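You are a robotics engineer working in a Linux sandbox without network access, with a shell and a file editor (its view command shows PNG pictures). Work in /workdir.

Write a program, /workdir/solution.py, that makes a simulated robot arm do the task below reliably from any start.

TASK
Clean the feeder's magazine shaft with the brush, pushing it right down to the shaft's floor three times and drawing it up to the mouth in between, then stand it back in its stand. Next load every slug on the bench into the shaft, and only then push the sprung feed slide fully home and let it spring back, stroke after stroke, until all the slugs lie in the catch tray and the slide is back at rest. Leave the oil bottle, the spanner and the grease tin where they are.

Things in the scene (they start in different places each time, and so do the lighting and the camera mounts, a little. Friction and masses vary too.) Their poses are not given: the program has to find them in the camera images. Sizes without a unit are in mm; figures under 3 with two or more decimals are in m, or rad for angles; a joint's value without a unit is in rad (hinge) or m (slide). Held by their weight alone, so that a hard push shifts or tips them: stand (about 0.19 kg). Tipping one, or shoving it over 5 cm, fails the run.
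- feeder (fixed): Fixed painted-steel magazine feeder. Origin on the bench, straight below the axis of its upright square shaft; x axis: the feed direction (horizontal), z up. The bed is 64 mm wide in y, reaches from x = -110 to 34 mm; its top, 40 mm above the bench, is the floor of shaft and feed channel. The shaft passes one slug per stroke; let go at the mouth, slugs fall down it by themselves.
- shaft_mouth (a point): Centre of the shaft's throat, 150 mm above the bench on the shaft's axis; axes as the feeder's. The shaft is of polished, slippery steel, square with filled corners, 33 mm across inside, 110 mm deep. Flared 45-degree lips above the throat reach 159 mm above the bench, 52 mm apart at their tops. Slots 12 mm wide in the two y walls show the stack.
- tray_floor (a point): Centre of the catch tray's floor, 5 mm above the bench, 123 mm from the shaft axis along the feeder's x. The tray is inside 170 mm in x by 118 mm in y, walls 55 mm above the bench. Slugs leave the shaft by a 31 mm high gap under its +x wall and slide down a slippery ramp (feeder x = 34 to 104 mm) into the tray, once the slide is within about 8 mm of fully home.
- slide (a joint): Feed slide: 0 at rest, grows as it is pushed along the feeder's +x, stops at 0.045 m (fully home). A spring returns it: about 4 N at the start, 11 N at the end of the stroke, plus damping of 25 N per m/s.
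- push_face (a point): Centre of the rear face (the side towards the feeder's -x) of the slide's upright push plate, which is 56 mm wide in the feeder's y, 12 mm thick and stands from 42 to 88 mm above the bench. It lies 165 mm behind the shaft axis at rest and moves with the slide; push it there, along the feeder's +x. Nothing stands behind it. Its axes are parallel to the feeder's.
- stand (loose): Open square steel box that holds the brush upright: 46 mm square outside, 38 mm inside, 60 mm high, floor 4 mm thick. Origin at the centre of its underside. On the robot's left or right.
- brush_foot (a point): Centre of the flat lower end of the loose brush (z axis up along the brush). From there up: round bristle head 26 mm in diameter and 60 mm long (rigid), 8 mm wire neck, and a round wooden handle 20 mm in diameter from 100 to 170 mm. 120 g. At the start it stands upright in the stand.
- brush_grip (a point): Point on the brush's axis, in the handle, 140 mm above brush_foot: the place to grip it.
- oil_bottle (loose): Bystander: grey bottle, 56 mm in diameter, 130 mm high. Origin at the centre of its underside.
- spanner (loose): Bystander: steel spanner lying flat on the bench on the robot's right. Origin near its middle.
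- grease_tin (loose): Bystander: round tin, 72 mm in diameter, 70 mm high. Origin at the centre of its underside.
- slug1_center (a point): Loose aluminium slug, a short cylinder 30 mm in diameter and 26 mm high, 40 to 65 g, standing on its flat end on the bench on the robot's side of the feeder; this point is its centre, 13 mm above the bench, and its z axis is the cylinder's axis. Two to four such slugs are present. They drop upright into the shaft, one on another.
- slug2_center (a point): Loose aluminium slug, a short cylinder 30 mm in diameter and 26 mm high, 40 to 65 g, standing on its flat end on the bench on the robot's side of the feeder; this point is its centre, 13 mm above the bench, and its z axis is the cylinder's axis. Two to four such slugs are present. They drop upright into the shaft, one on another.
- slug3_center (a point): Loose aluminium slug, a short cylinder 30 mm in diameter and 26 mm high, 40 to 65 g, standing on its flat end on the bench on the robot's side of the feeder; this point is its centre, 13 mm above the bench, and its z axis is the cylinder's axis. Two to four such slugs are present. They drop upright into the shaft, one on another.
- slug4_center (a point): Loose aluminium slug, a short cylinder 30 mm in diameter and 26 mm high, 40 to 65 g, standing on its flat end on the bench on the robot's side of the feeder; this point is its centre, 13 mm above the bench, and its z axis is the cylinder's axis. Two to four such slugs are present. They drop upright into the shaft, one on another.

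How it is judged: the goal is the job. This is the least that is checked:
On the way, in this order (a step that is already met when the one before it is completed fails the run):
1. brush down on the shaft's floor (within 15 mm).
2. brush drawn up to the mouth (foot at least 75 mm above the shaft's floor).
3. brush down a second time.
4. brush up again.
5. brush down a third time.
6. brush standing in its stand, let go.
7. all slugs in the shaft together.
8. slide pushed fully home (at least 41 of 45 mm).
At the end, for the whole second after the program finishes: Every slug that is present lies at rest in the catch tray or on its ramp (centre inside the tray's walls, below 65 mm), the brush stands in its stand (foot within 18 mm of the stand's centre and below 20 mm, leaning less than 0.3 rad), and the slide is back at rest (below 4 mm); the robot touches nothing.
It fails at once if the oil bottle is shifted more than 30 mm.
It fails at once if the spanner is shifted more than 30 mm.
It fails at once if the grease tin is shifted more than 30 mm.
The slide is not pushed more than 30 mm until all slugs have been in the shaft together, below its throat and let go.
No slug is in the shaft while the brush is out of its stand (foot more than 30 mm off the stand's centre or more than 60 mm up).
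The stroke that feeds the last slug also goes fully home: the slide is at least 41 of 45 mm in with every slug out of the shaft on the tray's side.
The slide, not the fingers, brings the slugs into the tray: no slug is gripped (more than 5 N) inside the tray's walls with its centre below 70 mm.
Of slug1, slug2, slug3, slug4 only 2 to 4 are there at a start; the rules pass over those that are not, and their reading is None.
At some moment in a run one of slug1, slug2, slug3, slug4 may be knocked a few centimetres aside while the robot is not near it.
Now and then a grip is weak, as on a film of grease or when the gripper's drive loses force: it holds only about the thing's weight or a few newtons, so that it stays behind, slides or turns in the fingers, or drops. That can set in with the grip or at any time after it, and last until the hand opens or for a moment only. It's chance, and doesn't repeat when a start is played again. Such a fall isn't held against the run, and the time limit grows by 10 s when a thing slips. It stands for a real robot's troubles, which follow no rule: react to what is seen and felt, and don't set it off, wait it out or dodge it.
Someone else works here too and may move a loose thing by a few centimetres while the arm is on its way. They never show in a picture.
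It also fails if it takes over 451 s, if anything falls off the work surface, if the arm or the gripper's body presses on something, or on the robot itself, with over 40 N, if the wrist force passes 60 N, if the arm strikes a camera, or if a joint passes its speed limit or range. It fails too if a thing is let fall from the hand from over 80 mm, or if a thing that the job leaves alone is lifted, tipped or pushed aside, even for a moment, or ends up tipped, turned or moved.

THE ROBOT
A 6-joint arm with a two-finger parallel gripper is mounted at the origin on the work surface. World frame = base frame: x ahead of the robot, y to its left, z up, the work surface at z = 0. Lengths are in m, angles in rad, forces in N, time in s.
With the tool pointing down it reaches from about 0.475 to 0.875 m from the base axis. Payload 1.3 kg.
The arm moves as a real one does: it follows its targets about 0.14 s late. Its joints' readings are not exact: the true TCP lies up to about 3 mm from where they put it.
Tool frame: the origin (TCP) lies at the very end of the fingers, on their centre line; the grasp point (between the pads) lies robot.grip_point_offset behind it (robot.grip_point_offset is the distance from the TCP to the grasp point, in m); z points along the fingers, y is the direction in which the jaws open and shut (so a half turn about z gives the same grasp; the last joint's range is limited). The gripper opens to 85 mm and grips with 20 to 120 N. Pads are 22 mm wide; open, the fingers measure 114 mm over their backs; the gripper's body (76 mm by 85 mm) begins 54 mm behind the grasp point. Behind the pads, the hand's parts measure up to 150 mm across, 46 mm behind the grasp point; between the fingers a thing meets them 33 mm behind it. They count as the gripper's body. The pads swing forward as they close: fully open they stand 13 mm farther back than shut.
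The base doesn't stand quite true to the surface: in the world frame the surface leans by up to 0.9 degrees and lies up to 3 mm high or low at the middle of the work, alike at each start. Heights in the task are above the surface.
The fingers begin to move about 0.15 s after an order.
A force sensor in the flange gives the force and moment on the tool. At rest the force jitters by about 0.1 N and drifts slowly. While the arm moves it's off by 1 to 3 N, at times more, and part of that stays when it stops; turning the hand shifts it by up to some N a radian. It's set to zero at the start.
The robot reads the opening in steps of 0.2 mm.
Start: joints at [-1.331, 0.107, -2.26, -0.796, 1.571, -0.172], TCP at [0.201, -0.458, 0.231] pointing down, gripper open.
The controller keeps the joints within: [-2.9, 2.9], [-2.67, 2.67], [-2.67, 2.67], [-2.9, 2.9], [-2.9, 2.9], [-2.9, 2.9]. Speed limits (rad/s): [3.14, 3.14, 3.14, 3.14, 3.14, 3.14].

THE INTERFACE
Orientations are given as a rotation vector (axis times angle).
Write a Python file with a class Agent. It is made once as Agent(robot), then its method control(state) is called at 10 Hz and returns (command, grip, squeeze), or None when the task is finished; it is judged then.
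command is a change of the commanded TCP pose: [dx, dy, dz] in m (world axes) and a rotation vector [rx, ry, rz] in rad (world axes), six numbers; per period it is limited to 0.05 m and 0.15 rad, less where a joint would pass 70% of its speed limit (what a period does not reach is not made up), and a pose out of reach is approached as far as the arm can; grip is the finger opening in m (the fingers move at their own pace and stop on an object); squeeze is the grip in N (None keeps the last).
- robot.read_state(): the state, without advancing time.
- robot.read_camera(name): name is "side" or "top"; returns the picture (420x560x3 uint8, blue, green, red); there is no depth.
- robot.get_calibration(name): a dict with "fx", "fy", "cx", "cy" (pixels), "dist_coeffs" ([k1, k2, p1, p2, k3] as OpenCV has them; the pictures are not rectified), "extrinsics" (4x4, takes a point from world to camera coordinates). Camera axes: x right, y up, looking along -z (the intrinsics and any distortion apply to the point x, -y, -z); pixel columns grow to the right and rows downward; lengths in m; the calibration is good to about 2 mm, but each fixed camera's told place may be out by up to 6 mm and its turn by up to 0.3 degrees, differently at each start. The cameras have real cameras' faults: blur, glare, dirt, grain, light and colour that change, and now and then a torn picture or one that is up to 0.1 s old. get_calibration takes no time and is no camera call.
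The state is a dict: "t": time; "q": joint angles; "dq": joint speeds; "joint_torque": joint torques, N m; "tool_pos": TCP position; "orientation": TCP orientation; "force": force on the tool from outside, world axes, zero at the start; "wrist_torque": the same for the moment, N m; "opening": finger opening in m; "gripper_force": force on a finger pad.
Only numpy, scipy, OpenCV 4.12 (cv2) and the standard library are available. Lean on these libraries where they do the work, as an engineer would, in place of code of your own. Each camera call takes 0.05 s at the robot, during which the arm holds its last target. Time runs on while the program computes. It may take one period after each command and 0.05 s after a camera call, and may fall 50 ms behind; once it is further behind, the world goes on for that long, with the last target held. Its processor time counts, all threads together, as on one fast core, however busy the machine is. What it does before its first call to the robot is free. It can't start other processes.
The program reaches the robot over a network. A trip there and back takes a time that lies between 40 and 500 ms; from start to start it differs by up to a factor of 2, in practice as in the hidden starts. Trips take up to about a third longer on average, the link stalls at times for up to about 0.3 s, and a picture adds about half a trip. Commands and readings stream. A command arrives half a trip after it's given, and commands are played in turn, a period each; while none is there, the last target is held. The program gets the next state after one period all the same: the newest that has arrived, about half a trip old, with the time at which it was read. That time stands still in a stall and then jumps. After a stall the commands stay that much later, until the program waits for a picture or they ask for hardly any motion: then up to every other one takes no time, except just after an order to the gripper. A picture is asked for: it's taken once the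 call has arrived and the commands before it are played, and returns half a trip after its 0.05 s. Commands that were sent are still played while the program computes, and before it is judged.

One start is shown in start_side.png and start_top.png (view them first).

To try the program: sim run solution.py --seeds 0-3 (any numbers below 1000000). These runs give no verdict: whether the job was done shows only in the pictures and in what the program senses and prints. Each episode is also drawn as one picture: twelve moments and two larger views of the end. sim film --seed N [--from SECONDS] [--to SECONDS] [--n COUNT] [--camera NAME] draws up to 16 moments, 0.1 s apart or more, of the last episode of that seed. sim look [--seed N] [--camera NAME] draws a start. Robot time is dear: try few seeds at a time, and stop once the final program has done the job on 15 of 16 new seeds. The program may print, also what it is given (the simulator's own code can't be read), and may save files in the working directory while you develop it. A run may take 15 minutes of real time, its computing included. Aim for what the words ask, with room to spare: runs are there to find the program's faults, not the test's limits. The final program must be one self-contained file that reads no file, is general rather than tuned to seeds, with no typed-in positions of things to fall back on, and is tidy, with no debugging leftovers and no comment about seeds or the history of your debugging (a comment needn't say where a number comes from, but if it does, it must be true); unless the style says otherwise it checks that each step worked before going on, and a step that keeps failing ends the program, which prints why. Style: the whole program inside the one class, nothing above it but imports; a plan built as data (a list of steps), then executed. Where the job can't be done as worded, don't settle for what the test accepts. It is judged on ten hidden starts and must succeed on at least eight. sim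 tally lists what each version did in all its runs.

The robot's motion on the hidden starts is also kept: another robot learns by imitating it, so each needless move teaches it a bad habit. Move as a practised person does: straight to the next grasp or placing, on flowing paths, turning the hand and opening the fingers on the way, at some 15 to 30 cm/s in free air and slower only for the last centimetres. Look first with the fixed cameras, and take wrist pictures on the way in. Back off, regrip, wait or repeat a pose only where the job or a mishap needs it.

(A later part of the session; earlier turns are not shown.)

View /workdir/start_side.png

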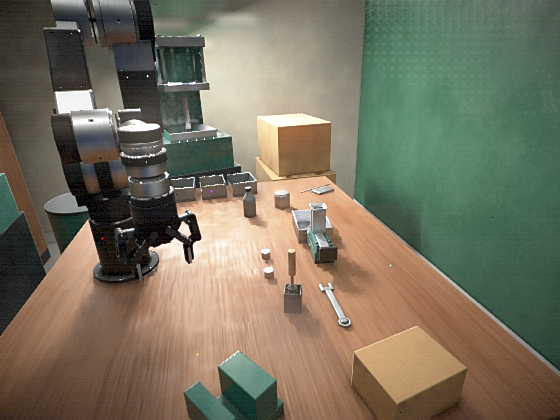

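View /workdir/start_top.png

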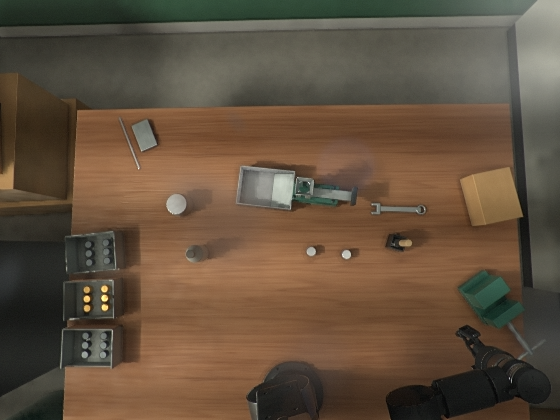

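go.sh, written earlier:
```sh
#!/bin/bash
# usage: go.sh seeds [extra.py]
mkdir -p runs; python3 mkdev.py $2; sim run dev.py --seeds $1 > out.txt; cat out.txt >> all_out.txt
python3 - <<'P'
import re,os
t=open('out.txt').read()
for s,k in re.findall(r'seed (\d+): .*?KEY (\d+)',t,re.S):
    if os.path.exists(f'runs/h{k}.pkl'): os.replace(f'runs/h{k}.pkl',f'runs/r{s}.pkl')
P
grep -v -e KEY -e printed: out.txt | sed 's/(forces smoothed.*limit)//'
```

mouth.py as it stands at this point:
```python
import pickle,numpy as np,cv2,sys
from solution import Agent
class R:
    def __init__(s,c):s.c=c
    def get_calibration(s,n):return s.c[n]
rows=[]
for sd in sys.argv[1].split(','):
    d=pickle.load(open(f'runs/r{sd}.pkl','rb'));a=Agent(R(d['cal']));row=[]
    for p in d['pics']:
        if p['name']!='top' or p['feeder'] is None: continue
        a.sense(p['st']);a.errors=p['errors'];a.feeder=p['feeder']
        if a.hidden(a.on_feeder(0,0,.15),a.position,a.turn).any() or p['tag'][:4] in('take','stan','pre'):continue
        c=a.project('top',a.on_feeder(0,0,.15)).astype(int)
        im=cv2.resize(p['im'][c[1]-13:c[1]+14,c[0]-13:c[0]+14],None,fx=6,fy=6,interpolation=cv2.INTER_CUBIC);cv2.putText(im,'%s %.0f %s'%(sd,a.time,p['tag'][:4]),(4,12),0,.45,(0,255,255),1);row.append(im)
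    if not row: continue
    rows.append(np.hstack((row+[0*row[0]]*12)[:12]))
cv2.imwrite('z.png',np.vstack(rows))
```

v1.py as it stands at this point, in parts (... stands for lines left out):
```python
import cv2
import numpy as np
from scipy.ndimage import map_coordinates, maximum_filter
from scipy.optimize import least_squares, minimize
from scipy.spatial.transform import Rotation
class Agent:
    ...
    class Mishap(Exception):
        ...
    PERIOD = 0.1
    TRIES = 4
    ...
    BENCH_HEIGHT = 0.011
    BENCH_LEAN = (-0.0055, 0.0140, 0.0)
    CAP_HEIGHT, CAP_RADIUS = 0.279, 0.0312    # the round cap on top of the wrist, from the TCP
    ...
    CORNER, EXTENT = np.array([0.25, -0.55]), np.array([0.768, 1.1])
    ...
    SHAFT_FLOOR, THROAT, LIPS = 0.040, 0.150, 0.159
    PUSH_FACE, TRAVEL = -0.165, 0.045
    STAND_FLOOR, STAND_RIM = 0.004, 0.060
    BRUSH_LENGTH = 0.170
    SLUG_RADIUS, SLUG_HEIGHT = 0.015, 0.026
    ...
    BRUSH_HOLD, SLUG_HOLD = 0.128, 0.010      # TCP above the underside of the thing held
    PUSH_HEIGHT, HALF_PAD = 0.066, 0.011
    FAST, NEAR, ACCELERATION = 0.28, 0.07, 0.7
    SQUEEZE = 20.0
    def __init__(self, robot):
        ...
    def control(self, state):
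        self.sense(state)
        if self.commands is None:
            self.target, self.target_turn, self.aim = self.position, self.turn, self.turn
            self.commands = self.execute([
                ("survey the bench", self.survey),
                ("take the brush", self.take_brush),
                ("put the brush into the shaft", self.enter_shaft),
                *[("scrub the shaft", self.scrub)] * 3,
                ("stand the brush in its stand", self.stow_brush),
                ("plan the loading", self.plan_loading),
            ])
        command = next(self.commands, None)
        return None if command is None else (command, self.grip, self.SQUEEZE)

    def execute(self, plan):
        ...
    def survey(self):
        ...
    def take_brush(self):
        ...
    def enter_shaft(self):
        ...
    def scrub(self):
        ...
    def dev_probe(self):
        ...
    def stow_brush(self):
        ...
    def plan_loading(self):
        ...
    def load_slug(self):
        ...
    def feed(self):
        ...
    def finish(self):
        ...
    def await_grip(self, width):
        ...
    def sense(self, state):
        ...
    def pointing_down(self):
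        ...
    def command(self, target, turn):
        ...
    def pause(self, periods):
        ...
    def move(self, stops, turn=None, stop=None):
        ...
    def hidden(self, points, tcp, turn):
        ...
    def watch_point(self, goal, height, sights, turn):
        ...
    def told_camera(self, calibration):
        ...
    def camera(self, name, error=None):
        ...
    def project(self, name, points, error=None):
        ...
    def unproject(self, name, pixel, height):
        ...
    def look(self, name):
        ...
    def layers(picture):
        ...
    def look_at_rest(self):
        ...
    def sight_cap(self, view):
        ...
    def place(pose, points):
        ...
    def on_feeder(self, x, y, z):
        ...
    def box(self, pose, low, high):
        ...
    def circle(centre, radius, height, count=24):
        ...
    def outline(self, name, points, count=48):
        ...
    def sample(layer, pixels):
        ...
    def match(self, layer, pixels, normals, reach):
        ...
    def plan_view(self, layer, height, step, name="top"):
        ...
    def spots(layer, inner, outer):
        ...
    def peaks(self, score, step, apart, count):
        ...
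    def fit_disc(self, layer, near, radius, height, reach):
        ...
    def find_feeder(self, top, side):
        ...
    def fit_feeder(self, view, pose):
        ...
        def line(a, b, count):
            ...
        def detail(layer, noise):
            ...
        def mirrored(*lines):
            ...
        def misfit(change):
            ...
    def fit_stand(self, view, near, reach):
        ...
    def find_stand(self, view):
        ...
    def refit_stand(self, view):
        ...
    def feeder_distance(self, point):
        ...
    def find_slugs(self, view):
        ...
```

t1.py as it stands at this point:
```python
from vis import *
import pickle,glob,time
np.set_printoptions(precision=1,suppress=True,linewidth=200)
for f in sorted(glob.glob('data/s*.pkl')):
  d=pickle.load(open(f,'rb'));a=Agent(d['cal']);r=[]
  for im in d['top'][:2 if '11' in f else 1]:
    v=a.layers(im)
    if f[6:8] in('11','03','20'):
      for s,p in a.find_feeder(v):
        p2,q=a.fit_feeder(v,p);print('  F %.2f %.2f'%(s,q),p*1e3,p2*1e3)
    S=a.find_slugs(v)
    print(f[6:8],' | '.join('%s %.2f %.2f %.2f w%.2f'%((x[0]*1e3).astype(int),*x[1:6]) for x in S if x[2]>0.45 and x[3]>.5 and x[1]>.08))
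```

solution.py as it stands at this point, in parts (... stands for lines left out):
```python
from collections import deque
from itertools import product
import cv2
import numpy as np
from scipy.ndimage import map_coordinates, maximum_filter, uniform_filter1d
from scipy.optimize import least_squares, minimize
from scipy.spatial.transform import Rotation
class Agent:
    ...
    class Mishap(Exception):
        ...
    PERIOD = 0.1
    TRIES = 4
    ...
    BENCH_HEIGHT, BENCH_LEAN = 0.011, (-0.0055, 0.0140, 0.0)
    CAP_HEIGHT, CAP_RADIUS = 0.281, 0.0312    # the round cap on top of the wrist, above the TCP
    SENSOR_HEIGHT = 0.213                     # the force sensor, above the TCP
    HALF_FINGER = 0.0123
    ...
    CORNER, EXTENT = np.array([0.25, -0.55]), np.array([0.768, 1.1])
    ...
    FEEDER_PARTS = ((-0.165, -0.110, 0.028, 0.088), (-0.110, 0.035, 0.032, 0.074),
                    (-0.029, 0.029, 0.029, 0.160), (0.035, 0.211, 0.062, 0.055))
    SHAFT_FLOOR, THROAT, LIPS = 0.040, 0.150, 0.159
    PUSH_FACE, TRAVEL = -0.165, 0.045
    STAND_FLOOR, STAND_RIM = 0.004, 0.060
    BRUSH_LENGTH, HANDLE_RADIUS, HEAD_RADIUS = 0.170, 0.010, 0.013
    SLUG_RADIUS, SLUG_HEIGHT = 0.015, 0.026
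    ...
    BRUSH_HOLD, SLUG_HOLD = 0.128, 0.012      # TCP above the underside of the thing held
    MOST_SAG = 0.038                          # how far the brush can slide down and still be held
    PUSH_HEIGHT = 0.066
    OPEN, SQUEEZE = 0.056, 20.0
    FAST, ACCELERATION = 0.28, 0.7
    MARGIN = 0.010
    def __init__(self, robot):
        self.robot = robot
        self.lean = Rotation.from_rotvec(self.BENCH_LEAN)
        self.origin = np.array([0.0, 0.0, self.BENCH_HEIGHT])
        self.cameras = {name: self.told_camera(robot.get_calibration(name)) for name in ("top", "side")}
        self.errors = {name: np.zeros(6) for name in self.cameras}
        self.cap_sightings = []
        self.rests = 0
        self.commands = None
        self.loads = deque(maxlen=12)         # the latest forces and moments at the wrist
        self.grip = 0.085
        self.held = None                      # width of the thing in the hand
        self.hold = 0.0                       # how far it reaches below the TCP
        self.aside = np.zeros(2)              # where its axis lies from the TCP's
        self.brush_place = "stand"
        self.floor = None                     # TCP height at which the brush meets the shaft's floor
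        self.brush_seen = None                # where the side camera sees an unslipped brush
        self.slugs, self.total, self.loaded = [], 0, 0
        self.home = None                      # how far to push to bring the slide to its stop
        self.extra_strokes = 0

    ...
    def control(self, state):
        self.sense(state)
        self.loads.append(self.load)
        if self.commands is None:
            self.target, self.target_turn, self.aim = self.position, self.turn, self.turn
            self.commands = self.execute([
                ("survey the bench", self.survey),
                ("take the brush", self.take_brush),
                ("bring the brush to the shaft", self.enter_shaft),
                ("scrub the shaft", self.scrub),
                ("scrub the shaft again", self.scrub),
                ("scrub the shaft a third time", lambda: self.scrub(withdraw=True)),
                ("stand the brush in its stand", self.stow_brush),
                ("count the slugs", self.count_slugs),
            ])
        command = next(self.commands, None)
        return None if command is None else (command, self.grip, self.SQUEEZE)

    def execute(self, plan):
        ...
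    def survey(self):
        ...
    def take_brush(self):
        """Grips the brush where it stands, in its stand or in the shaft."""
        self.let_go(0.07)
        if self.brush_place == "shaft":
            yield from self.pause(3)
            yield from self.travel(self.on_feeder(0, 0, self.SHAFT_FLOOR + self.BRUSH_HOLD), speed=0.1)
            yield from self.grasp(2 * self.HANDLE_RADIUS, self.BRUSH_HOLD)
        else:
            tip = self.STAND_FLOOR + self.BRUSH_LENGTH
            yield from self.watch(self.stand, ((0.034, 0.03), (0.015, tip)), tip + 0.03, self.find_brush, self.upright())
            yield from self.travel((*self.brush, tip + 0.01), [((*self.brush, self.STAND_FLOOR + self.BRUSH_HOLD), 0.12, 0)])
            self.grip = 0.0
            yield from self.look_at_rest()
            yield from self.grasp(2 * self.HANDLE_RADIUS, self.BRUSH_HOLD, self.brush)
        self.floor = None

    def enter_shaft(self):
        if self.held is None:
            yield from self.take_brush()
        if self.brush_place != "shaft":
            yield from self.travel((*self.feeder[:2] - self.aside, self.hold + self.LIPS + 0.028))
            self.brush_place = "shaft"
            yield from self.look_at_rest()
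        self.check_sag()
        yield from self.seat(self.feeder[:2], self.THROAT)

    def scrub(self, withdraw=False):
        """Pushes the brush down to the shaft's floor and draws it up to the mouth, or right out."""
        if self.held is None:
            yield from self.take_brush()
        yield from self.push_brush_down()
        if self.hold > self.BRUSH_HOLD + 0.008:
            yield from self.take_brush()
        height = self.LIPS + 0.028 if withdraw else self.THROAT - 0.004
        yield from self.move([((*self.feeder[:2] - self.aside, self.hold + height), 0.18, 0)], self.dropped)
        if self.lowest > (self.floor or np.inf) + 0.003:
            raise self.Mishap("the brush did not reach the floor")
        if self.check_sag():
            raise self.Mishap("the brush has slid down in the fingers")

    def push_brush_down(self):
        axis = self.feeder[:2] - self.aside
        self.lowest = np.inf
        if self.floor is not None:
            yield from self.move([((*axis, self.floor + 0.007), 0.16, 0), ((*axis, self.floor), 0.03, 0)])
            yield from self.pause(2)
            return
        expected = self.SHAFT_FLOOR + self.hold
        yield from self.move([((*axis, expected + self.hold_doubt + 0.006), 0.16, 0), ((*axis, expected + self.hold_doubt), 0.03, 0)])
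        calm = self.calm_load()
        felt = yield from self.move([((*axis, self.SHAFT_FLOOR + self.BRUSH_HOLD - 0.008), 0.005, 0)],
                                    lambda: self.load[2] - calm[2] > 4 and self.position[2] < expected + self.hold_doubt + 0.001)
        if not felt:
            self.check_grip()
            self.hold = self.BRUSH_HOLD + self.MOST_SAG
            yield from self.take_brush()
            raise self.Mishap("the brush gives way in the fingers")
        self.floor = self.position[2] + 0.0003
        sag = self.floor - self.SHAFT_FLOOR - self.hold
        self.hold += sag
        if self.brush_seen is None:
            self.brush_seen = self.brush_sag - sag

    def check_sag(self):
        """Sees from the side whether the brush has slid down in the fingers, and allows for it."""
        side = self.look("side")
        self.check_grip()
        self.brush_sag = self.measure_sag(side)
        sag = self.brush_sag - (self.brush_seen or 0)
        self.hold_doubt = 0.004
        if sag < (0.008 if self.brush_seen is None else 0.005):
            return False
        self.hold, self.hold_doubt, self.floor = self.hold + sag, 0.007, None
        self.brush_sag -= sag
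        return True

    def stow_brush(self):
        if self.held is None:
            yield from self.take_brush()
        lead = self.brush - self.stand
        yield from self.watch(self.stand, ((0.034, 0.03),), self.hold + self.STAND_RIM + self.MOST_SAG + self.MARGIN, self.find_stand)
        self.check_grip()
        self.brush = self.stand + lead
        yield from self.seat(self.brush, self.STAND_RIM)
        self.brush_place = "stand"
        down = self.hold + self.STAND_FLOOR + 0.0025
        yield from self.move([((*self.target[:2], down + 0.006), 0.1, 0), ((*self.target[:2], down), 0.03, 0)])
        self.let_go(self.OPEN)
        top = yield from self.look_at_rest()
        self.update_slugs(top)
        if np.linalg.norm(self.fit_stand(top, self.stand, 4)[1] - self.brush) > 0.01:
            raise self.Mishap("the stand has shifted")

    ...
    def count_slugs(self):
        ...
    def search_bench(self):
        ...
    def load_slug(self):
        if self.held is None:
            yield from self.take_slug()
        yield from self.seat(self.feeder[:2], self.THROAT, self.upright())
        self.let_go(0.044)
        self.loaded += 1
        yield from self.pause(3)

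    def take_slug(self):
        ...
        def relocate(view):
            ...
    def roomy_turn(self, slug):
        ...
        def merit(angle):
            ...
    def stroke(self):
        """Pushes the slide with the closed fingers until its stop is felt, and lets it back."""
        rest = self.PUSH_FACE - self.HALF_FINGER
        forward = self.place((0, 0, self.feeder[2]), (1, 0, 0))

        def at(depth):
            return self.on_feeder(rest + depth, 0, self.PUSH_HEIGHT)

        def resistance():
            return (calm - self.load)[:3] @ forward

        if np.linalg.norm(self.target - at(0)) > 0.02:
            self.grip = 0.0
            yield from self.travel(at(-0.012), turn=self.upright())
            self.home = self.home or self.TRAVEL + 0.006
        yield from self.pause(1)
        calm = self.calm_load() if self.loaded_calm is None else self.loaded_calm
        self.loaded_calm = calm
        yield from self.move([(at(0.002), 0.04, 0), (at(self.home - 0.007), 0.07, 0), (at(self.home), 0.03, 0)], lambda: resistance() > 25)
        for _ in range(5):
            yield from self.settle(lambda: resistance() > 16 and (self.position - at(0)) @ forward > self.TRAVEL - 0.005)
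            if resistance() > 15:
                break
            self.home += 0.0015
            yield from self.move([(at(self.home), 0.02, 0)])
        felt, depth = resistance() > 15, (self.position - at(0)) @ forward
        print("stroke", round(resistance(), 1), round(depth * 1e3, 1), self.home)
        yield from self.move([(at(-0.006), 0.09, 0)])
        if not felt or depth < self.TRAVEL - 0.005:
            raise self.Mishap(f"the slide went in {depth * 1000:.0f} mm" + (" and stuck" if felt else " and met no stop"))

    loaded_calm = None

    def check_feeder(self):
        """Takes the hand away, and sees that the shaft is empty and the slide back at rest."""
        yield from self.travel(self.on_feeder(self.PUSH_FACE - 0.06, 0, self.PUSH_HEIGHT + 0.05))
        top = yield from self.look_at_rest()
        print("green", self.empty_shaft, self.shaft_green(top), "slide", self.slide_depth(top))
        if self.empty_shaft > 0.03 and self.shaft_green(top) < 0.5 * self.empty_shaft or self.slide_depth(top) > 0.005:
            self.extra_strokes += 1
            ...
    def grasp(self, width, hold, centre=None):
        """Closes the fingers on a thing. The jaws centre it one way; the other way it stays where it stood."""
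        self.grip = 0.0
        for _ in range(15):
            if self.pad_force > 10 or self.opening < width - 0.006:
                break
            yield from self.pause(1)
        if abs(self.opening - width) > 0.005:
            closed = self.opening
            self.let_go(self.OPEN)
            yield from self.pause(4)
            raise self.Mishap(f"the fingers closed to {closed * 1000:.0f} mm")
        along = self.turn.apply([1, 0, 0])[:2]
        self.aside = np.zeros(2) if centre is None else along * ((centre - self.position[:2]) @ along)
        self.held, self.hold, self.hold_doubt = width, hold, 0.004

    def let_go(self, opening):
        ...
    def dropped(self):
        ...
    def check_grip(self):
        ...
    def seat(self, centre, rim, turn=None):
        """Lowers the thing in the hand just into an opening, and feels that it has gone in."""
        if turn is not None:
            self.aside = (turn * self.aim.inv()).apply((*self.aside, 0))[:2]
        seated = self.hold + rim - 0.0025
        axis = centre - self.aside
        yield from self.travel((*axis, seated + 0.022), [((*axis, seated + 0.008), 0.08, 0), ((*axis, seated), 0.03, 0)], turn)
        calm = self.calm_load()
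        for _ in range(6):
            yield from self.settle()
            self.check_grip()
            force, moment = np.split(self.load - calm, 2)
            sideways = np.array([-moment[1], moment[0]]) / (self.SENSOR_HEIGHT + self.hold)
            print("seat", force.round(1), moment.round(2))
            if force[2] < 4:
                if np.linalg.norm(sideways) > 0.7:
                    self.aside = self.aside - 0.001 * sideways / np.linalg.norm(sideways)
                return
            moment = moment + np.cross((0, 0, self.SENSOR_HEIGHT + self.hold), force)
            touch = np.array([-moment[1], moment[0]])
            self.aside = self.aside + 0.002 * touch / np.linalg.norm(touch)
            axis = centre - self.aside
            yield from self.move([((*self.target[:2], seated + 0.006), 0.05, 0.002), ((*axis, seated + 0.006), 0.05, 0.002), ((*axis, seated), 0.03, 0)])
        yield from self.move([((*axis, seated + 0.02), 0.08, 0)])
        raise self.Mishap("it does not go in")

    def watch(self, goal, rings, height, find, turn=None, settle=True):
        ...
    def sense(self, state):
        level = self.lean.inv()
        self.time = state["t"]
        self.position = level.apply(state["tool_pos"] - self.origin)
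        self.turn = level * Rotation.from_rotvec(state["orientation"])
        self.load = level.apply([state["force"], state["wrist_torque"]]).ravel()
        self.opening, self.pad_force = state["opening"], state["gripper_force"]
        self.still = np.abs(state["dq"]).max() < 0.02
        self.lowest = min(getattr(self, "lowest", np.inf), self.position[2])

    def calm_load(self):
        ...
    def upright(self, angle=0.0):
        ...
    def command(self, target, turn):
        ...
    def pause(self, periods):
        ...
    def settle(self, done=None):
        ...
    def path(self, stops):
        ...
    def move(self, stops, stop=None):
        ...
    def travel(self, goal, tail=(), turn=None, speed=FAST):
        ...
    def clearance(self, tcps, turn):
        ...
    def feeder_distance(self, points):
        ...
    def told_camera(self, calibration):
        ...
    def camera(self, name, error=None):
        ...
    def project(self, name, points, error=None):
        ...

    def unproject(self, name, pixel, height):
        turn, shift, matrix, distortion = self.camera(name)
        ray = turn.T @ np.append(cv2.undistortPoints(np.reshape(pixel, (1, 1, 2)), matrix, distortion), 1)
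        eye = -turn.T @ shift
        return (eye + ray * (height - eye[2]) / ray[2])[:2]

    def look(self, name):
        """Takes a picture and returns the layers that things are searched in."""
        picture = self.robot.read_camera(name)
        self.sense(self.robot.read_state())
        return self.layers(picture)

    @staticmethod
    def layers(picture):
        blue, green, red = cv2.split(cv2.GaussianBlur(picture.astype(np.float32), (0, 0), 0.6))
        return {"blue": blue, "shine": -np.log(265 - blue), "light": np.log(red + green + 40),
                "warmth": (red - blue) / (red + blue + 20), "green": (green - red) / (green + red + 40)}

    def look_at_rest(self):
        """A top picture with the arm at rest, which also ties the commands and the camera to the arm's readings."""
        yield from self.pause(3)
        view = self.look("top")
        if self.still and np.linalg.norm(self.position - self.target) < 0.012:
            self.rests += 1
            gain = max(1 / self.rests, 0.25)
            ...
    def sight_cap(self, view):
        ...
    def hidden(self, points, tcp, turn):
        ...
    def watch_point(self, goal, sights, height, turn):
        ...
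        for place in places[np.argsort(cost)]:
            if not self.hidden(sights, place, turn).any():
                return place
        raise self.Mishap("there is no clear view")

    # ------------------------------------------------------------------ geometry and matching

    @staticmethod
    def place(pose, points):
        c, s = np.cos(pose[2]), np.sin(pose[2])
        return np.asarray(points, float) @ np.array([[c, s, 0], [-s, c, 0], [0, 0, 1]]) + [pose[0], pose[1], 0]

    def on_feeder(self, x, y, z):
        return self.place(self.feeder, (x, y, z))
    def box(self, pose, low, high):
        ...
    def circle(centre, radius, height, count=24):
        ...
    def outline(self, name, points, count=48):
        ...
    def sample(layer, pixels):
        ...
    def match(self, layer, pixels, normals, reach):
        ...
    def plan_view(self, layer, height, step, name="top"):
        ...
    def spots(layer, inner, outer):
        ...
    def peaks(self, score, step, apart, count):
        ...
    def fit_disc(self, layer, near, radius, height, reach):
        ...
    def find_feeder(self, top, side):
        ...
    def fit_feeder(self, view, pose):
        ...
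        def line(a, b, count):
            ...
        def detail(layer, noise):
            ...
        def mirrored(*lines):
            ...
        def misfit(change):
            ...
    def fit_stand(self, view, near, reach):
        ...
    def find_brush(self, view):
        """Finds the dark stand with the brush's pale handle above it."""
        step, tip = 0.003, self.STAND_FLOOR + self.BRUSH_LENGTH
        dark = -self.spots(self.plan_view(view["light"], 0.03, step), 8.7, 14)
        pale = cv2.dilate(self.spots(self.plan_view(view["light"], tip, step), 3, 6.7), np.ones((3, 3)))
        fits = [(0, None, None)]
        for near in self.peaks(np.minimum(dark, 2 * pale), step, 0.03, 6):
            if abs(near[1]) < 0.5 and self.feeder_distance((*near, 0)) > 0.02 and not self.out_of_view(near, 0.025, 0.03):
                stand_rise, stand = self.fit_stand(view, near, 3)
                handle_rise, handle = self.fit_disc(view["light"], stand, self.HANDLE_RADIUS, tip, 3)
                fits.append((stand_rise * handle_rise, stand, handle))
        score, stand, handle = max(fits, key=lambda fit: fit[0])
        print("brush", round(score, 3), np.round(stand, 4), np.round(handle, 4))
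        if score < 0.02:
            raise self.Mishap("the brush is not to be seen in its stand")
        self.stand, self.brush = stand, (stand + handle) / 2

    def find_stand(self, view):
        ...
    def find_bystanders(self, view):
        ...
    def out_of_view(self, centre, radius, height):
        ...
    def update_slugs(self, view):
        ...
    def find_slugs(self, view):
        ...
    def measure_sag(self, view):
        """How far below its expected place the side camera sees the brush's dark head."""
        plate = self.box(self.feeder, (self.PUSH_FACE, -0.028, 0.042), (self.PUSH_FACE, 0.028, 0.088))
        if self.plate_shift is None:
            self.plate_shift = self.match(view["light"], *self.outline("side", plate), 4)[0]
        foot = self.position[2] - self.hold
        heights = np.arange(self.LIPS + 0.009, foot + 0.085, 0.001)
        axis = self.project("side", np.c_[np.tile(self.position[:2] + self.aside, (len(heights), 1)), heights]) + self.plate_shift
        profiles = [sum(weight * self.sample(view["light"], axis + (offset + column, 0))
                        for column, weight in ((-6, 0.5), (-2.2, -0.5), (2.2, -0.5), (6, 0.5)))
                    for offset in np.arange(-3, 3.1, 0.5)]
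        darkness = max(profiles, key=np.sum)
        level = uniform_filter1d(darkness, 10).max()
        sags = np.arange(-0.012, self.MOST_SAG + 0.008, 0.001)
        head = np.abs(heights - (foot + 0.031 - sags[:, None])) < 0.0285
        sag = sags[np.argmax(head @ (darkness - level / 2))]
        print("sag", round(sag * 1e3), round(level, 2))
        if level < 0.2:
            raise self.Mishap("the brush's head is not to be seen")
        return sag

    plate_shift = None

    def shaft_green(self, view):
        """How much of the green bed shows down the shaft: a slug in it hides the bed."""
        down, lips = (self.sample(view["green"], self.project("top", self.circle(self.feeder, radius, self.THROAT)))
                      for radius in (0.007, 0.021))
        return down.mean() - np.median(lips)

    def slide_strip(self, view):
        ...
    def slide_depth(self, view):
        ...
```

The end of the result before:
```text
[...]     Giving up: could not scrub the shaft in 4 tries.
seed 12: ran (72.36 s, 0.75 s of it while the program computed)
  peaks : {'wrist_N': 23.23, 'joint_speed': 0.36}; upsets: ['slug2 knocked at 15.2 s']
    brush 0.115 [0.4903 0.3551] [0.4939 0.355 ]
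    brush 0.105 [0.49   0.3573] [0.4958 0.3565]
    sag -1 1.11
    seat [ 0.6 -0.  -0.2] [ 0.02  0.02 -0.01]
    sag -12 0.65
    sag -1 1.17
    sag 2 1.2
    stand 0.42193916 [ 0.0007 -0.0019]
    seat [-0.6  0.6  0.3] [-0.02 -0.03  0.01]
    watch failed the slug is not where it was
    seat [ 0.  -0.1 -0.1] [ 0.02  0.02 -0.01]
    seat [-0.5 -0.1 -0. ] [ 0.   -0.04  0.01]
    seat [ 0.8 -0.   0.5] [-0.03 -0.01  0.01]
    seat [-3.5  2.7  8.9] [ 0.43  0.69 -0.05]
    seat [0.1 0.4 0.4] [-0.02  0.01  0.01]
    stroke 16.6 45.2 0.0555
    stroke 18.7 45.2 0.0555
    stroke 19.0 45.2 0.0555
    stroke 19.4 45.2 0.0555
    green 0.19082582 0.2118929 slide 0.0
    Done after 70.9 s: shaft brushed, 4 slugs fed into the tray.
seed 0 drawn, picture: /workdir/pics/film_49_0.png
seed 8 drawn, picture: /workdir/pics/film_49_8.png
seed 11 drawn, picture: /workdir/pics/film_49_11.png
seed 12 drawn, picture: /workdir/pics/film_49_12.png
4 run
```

```bash
cd /workdir; cat > a7.py <<'E'
import pickle,numpy as np,cv2,sys
from solution import *
class R:
    def __init__(s,c):s.c=c
    def get_calibration(s,n):return s.c[n]
rows=[]
for sd in sys.argv[1].split(','):
    d=pickle.load(open(f'runs/r{sd}.pkl','rb'));a=Agent(R(d['cal']));o=[]
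    for p in d['pics'][2:]:
        if p['name']!='side':continue
        a.feeder=p['feeder'];a.sense(p['st']);c=a.project('side',a.on_feeder(0,0,.21)).astype(int);k=6
        im=cv2.resize(p['im'][c[1]-32:c[1]+28,c[0]-25:c[0]+25],None,fx=k,fy=k,interpolation=cv2.INTER_CUBIC)
        for z in(0,.06):
            u=a.project('side',a.position+[.02,0,z-.128]);cv2.circle(im,tuple(((u-c+[25.5,32.5])*k).astype(int)),2,(0,0,255),-1)
        cv2.putText(im,'%s %.1f z%.0f v%.2f'%(sd,a.time,a.position[2]*1e3-128,abs(p['st']['dq']).max()),(4,14),0,.5,(0,255,255));o.append(im)
    rows.append(np.hstack((o+[0*o[0]]*6)[:6]))
d=pickle.load(open('runs/r11.pkl','rb'));T=[cv2.resize((255*(p['im'][130:290,150:450]/255)**3).astype('u1'),(600,320)) for p in d['pics'] if p['name']=='top']
cv2.imwrite('z.png',np.vstack(rows+[np.hstack(T[:3])]))
E
python3 a7.py 8,11,12
```

View /workdir/z.png

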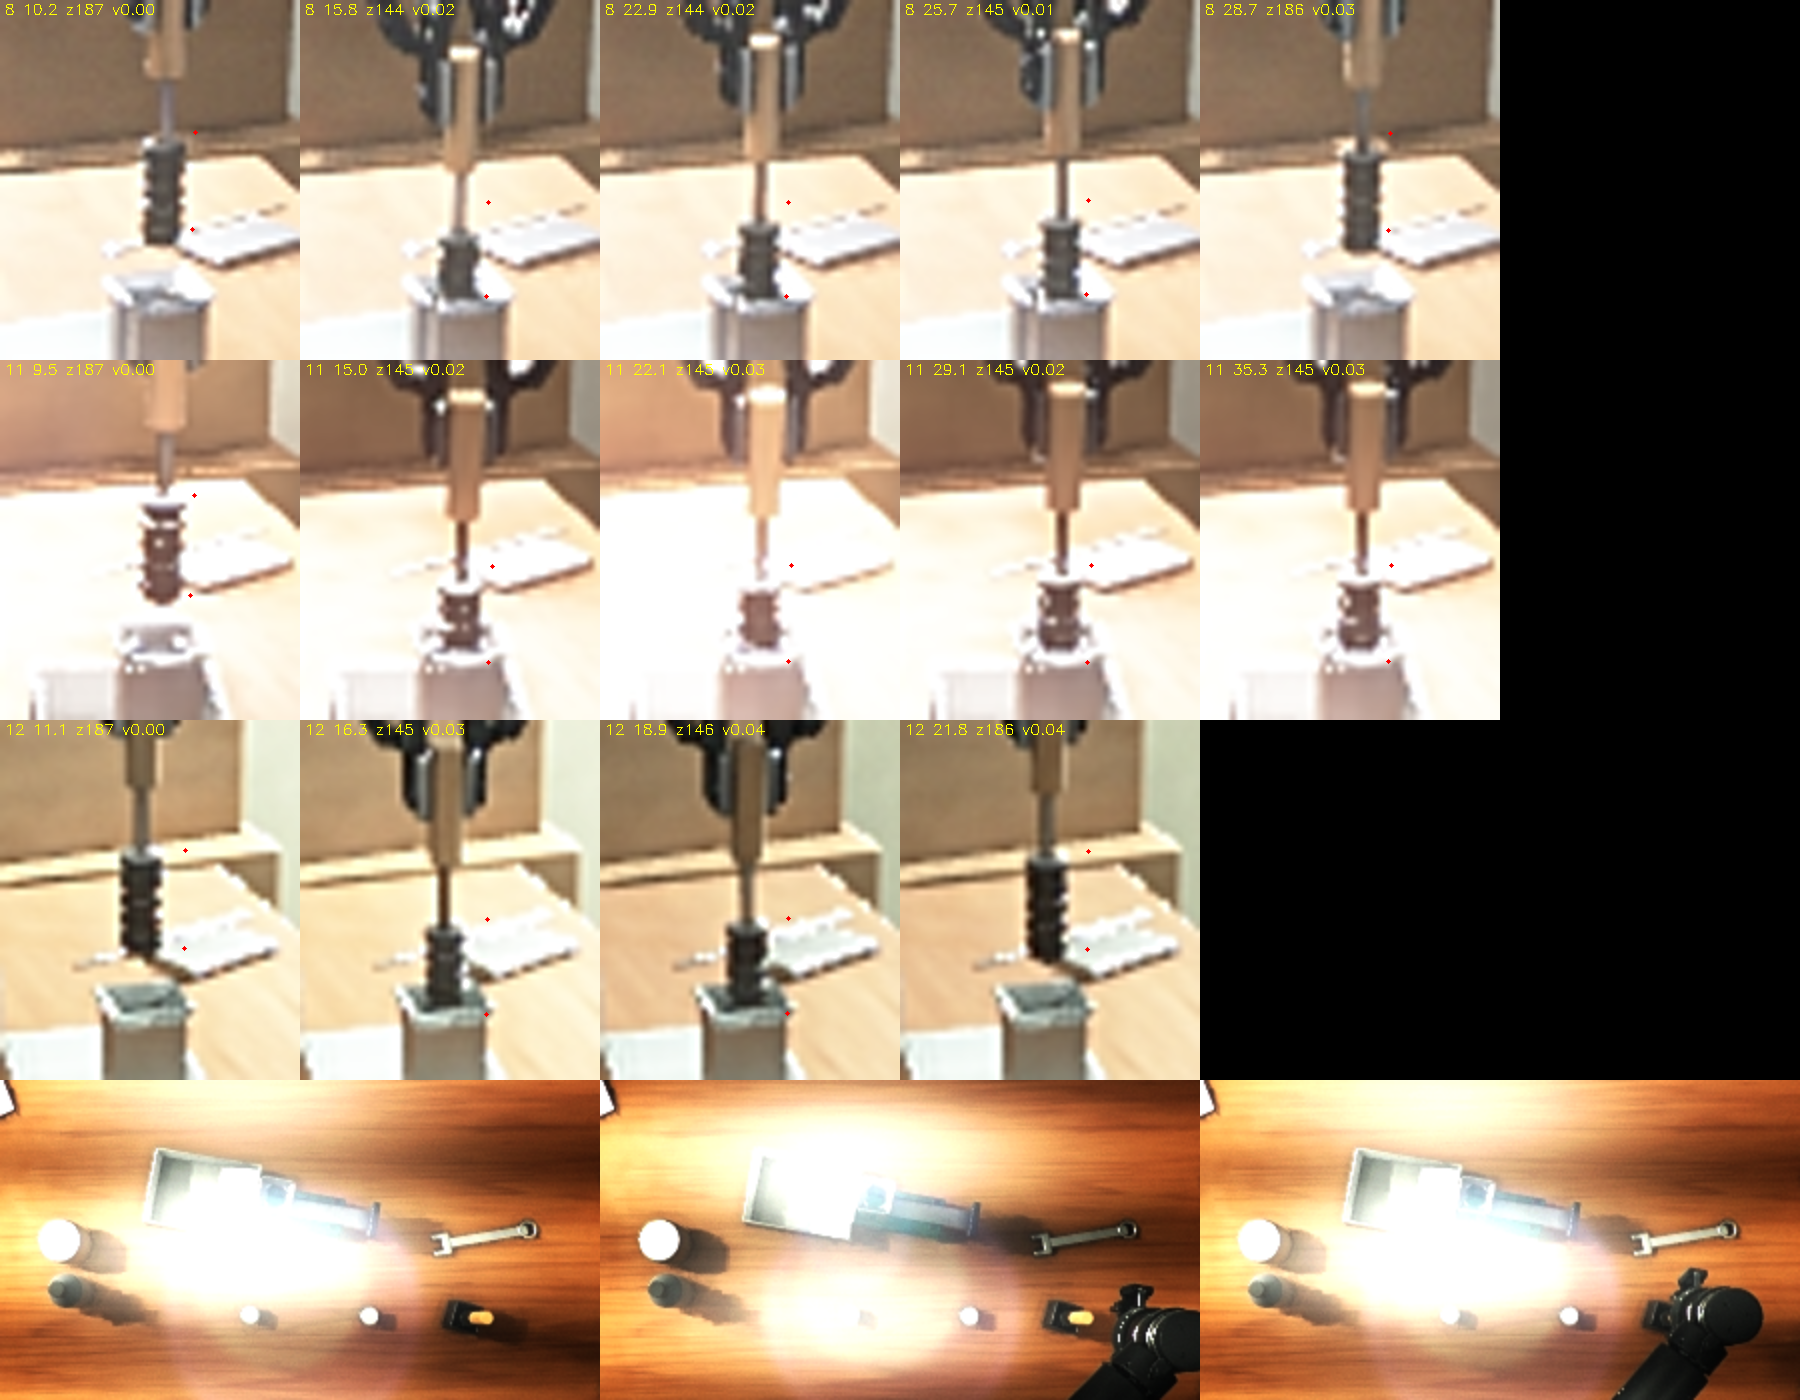

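```bash
cd /workdir; cat > ed.py <<'E'
class F:
    def __init__(s): s.s=open('solution.py').read()
    def rep(s,a,b,new):
        i=s.s.index(a);j=s.s.index(b,i) if b else len(s.s);s.s=s.s[:i]+new+s.s[j:]
    def sub(s,a,b):
        assert a in s.s,a
        s.s=s.s.replace(a,b)
    def save(s): open('solution.py','w').write(s.s)
E
python3 - <<'E'
from ed import F
f=F()
f.rep('''                ("scrub the shaft", self.scrub),''','''                ("stand the brush in''','''                *[("scrub the shaft", self.scrub)] * 3,
''')
f.sub('''        self.brush_seen = None                # where the side camera sees an unslipped brush
''','''        self.doubt = 0.0                      # how much farther down the brush may reach
        self.brush_picture = None             # how the brush last sat in the fingers
        self.lowest = np.inf                  # lowest TCP height of the present stroke
        self.mouth_shift = np.zeros(2)        # where the shaft is felt, from where it is seen
''')
f.sub("self.home = None                      # how far to push to bring the slide to its stop","self.home = self.TRAVEL + 0.0085      # how far to push to reach the stop, as the arm gives a little")
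f.sub('min(getattr(self, "lowest", np.inf), self.position[2])','min(self.lowest, self.position[2])')
f.sub("        self.floor = None\n\n    def enter_shaft","        self.floor, self.brush_picture, self.doubt = None, None, 0.004\n\n    def enter_shaft")
f.rep("    def enter_shaft","    def stow_brush",'''    def enter_shaft(self):
        if self.held is None:
            yield from self.take_brush()
        if self.brush_place != "shaft":
            yield from self.travel((*self.mouth() - self.aside, self.hold + self.LIPS + 0.028))
            self.brush_place = "shaft"
            yield from self.look_at_rest()
            sag = self.measure_sag(self.look("side"))
            self.check_grip()
            if sag > 0.008:
                self.hold, self.doubt = self.hold + sag, 0.008
            else:
                self.doubt += max(sag, 0)
        yield from self.seat(self.mouth(), self.THROAT)
        self.brush_picture = self.brush_strip(self.look("side"))

    def scrub(self):
        """Pushes the brush down to the shaft's floor and draws it up to the mouth."""
        if self.held is None:
            yield from self.take_brush()
        yield from self.push_brush_down()
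        floor = self.floor
        if self.hold > self.BRUSH_HOLD + 0.008:
            yield from self.take_brush()
        yield from self.move([((*self.mouth() - self.aside, self.hold + self.THROAT - 0.0025), 0.18, 0)], self.dropped)
        yield from self.pause(2)
        picture = self.brush_strip(self.look("side"))
        self.check_grip()
        if self.lowest > floor + 0.003:
            raise self.Mishap("the brush did not reach the floor")
        sag = 0 if self.brush_picture is None else self.slid(self.brush_picture, picture)
        self.brush_picture = picture
        if sag > 0.003:
            self.hold, self.doubt, self.floor = self.hold + sag, 0.005, None
        if sag > 0.015:
            raise self.Mishap("the brush has slid down in the fingers")

    def push_brush_down(self):
        """Feels for the floor, unless it has been felt with the brush sitting in the fingers as it does now."""
        axis = self.mouth() - self.aside
        self.lowest = np.inf
        if self.floor is not None:
            yield from self.move([((*axis, self.floor + 0.007), 0.16, 0), ((*axis, self.floor), 0.03, 0)])
            yield from self.pause(2)
            return
        near = self.SHAFT_FLOOR + self.hold + self.doubt
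        yield from self.move([((*axis, near + 0.006), 0.16, 0), ((*axis, near), 0.03, 0)])
        calm = self.calm_load()
        felt = yield from self.move([((*axis, self.SHAFT_FLOOR + self.BRUSH_HOLD - 0.008), 0.005, 0)],
                                    lambda: self.load[2] - calm[2] > 4 and self.position[2] < near + 0.002)
        if not felt:
            self.let_go(self.OPEN)
            raise self.Mishap("the brush gives way in the fingers")
        self.floor = self.position[2] + 0.0003
        self.hold = self.floor - self.SHAFT_FLOOR
        print("floor", round(self.hold * 1e3 - 128, 1))

    def mouth(self):
        return self.feeder[:2] + self.mouth_shift

''')
f.sub('''        yield from self.seat(self.feeder[:2], self.THROAT, self.upright())
''','''        self.aside = (self.upright() * self.aim.inv()).apply((*self.aside, 0))[:2]
        seen = self.aside
        yield from self.seat(self.mouth(), self.THROAT, self.upright())
        self.mouth_shift = self.mouth_shift + 0.7 * (seen - self.aside)
''')
f.sub('''        if turn is not None:
            self.aside = (turn * self.aim.inv()).apply((*self.aside, 0))[:2]
''','')
f.sub("self.held, self.hold, self.hold_doubt = width, hold, 0.004","self.held, self.hold = width, hold")
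f.sub("            self.home = self.home or self.TRAVEL + 0.006\n","")
f.sub("self.home += 0.0015","self.home += 0.0025")
f.sub('''        calm = self.calm_load() if self.loaded_calm is None else self.loaded_calm
        self.loaded_calm = calm
''','')
f.sub('''            yield from self.travel(at(-0.012), turn=self.upright())
''','''            yield from self.travel(at(-0.012), turn=self.upright())
            self.idle_load = self.calm_load()
''')
f.sub("(calm - self.load)[:3] @ forward","(self.idle_load - self.load)[:3] @ forward")
f.sub("    loaded_calm = None\n\n","")
f.sub("    plate_shift = None\n\n",'''    def brush_strip(self, view):
        """The brush below the fingers from the side, a row to the millimetre, less the background beside it."""
        axis = self.project("side", self.position + np.outer(np.arange(0.012, 0.122, 0.001), (0, 0, -1)))
        strip = self.sample(view["light"], axis[:, None] + np.outer(np.arange(-9, 9.1, 0.5), (1, 0)))
        return strip - np.median(strip[:, np.r_[0:6, -6:0]], axis=1, keepdims=True)

    @staticmethod
    def slid(before, after):
        score = cv2.matchTemplate(after, before[5:68, 3:-3], cv2.TM_CCOEFF_NORMED).max(1)
        print("slid", score.argmax() - 5, round(score.max(), 2), np.sort(score[np.abs(np.arange(len(score)) - score.argmax()) > 6])[-1].round(2))
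        return (score.argmax() - 5) / 1000

''')
f.sub('''        if self.plate_shift is None:
            self.plate_shift = self.match(view["light"], *self.outline("side", plate), 4)[0]
''','''        camera_error = self.match(view["light"], *self.outline("side", plate), 4)[0]
''')
f.sub("+ self.plate_shift","+ camera_error")
f.sub("self.stand, self.brush = stand, (stand + handle) / 2","self.stand, self.brush = stand, stand + np.clip(handle - stand, -0.005, 0.005) / 2")
f.rep("    def look(self","    @staticmethod\n    def layers",'''    def look(self, name):
        """Takes a picture and returns the layers that things are searched in.

        Glare comes and goes with the light, so under it the darkest of several pictures counts.
        """
        picture = self.robot.read_camera(name)
        for _ in range(3):
            if name != "top" or np.mean(self.plan_view(picture[..., 0], 0.03, 0.008) > 248) < 0.035:
                break
            picture = np.minimum(picture, self.robot.read_camera(name))
        self.sense(self.robot.read_state())
        return self.layers(picture)

''')
f.save()
E
python3 - <<'E'
from solution import *
import pickle,glob
class R:
    def __init__(s,c):s.c=c
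    def get_calibration(s,n):return s.c[n]
for f in sorted(glob.glob('data/s*.pkl')):
  d=pickle.load(open(f,'rb'));a=Agent(R(d['cal']));print(f[6:8],[round(np.mean(a.plan_view(p[...,0],.03,.008)>248),3).item() for p in d['top']],end=' ')
E
./go.sh 8,11,100,101,102,103
```

```text
00 [0.003, 0.002] 01 [0.0, 0.0] 02 [0.006, 0.006] 03 [0.011, 0.012] 04 [0.002, 0.0] 05 [0.027, 0.026] 06 [0.0, 0.0] 07 [0.003, 0.003] 08 [0.007, 0.007] 09 [0.019, 0.021] 10 [0.005, 0.005] 11 [0.082, 0.092] 12 [0.007, 0.007] 13 [0.012, 0.012] 14 [0.015, 0.017] 15 [0.008, 0.007] 16 [0.006, 0.006] 17 [0.003, 0.003] 18 [0.023, 0.023] 19 [0.003, 0.003] 20 [0.017, 0.017] 21 [0.002, 0.002] 22 [0.0, 0.0] 23 [0.004, 0.004] seed 8: ran (73.43 s, 1.05 s of it while the program computed)
  peaks : {'wrist_N': 29.24, 'joint_speed': 0.39}; upsets: ['slug4 knocked at 15.6 s', 'slug1 was moved 16 mm at 31.6 s']
    brush 0.234 [ 0.4904 -0.3398] [ 0.4889 -0.3393]
    brush 0.188 [ 0.4945 -0.333 ] [ 0.4925 -0.3315]
    sag 4 0.76
    seat [ 0.6 -0.6 -0.2] [-0.    0.01 -0.  ]
    floor 0.5
    slid 0 0.98 0.84
    slid 1 0.99 0.8
    slid 0 1.0 0.84
    stand 0.5221158 [-0.      0.0006]
    seat [ 0.  -0.3  0.2] [ 0.   -0.01  0.  ]
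    seat [-0.2  0.1  0.2] [ 0.01  0.   -0.  ]
    seat [-0.1  0.1  0.6] [0.01 0.01 0.  ]
    seat [-0.1 -0.1  0.1] [-0.01  0.    0.  ]
    seat [-1.2  0.5  0.5] [0.02 0.   0.01]
    stroke 17.2 45.2 0.0535
    stroke 16.6 45.2 0.0535
    stroke 16.6 45.2 0.0535
    stroke 16.6 45.2 0.0535
    green 0.09133331 0.088575885 slide 0.0
    Done after 72.0 s: shaft brushed, 4 slugs fed into the tray.
seed 11: ran (81.83 s, 1.1 s of it while the program computed)
  peaks : {'wrist_N': 17.53, 'joint_speed': 0.43}; upsets: ['slug3 knocked at 23.3 s']
    brush 0.044 [ 0.4447 -0.3024] [ 0.442  -0.3047]
    brush 0.036 [ 0.4507 -0.2994] [ 0.4484 -0.288 ]
    sag 2 0.85
    seat [1.1 2.3 2.8] [ 0.83 -0.14 -0.01]
    floor 0.7
    slid 1 0.98 0.81
    slid -1 0.97 0.73
    slid 0 0.99 0.76
    stand 0.13353604 [-0.0016  0.    ]
    seat [-0.2 -0.3  0.4] [-0.01  0.   -0.  ]
    36.5 s, stand the brush in its stand: the stand has shifted.
    brush 0.027 [ 0.449  -0.3004] [ 0.4476 -0.2955]
    stand 0.14288709 [-0.0019  0.0039]
    seat [ 0.4 -0.5  0.9] [-0.04  0.01  0.  ]
    seat [-0.4  0.3 -0.3] [-0.01  0.01  0.  ]
    seat [-0.2 -0.8  0. ] [-0.    0.02  0.  ]
    stroke 17.4 45.8 0.0535
    stroke 18.2 45.9 0.0535
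    green 0.015034618 0.0159347 slide -0.002
    Done after 80.3 s: shaft brushed, 2 slugs fed into the tray.
seed 100: ran (57.03 s, 0.74 s of it while the program computed)
  peaks : {'wrist_N': 22.08, 'joint_speed': 0.41}; upsets: ['slug4 knocked at 7.9 s']
    brush 0.147 [ 0.4948 -0.3318] [ 0.4961 -0.3299]
    brush 0.112 [ 0.4981 -0.322 ] [ 0.4984 -0.321 ]
    sag -1 0.95
    seat [ 0.8  0.2 -0. ] [-0.    0.01 -0.  ]
    floor 0.6
    slid 0 0.98 0.85
    slid 1 0.99 0.81
    slid 0 0.99 0.8
    stand 0.38863727 [0.0003 0.0011]
    seat [-0.3 -0.1  0.1] [-0.01 -0.01  0.01]
    seat [0.8 0.4 0.4] [ 0.07 -0.12 -0.01]
    seat [0.9 0.7 0.3] [ 0.15 -0.18 -0.  ]
    stroke 18.6 48.2 0.0585
    stroke 19.9 48.2 0.0585
    green 0.29072526 0.29436612 slide -0.001
    Done after 55.5 s: shaft brushed, 2 slugs fed into the tray.
seed 101: ran (52.58 s, 0.69 s of it while the program computed)
  peaks : {'wrist_N': 24.02, 'joint_speed': 0.36}; upsets: ['slug3 knocked at 29.5 s']
    brush 0.119 [0.4988 0.3115] [0.4961 0.3148]
    brush 0.118 [0.4975 0.3153] [0.495  0.3186]
    sag 1 1.02
    seat [-0.   0.4 -1.1] [0.03 0.01 0.  ]
    floor 0.7
    slid 0 0.99 0.84
    slid 1 1.0 0.84
    slid 0 1.0 0.84
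    stand 0.43356276 [-0.0008 -0.0011]
    seat [-0.1 -0.1 -0.1] [-0.03  0.01 -0.  ]
    seat [ 0.7 -0.4  0.2] [-0.    0.04  0.02]
    seat [ 0.2 -0.   0.5] [-0.03  0.05  0.01]
    stroke 16.9 46.3 0.0535
    stroke 17.4 46.3 0.0535
    green 0.14351766 0.14305055 slide 0.0
    Done after 51.1 s: shaft brushed, 2 slugs fed into the tray.
seed 102: ran (77.21 s, 0.93 s of it while the program computed)
  peaks : {'wrist_N': 25.06, 'joint_speed': 0.37}; upsets: ['slug1 was moved 26 mm at 3.6 s', 'slug3 knocked at 10.5 s']
    brush 0.117 [0.5034 0.3179] [0.5035 0.3211]
    brush 0.098 [0.5007 0.3182] [0.5005 0.3214]
    sag 3 0.88
    seat [-0.4 -0.2 -0.3] [0.01 0.   0.  ]
    floor 0.7
    slid 0 0.96 0.79
    slid 0 0.98 0.73
    slid 0 0.99 0.73
    stand 0.33711183 [ 0.0002 -0.0011]
    seat [-0.2  0.3  0.1] [-0.01  0.    0.  ]
    seat [ 0.  -0.2 -0.4] [0.   0.01 0.01]
    watch failed the slug is not where it was
    seat [ 0.8 -0.2 -0.2] [-0.01 -0.   -0.  ]
    seat [-0.5  0.2  0.9] [-0.01  0.01 -0.  ]
    seat [ 0.6 -0.1 -0.1] [-0.01  0.02  0.01]
    stroke 16.0 44.4 0.0535
    stroke 18.9 44.4 0.0535
    stroke 18.5 44.4 0.0535
    stroke 18.6 44.4 0.0535
    green 0.2029273 0.19681376 slide 0.0
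    Done after 75.7 s: shaft brushed, 4 slugs fed into the tray.
seed 103: ran (61.09 s, 0.78 s of it while the program computed)
  peaks : {'wrist_N': 33.23, 'joint_speed': 0.41}; upsets: ['slug3 knocked at 22.6 s', 'slug2 was moved 18 mm at 29.7 s']
    brush 0.123 [ 0.4907 -0.3413] [ 0.4933 -0.3407]
    brush 0.097 [ 0.4924 -0.3504] [ 0.495  -0.3481]
    sag 3 0.74
    seat [-0.2 -0.1 -1. ] [-0.01  0.01 -0.01]
    floor 0.5
    slid -1 0.96 0.69
    slid 1 0.98 0.69
    slid 0 0.98 0.74
    stand 0.37001616 [-0.0005  0.0044]
    seat [-0.4 -0.7 -0.5] [-0.01  0.01 -0.  ]
    seat [-0.  -0.2  0.1] [-0.02  0.03  0.01]
    seat [ 0.1  0.  -0.4] [-0.01  0.03  0.  ]
    seat [-0.7  0.   0.7] [-0.01  0.06 -0.  ]
    stroke 20.6 44.7 0.0535
    stroke 17.9 44.7 0.0535
    stroke 18.1 44.7 0.0535
    green 0.037998885 0.037225116 slide -0.001
    Done after 59.6 s: shaft brushed, 3 slugs fed into the tray.
seed 8 drawn, picture: /workdir/pics/film_55_8.png
seed 11 drawn, picture: /workdir/pics/film_55_11.png
seed 100 drawn, picture: /workdir/pics/film_55_100.png
seed 101 drawn, picture: /workdir/pics/film_55_101.png
seed 102 drawn, picture: /workdir/pics/film_55_102.png
seed 103 drawn, picture: /workdir/pics/film_55_103.png
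6 run
```

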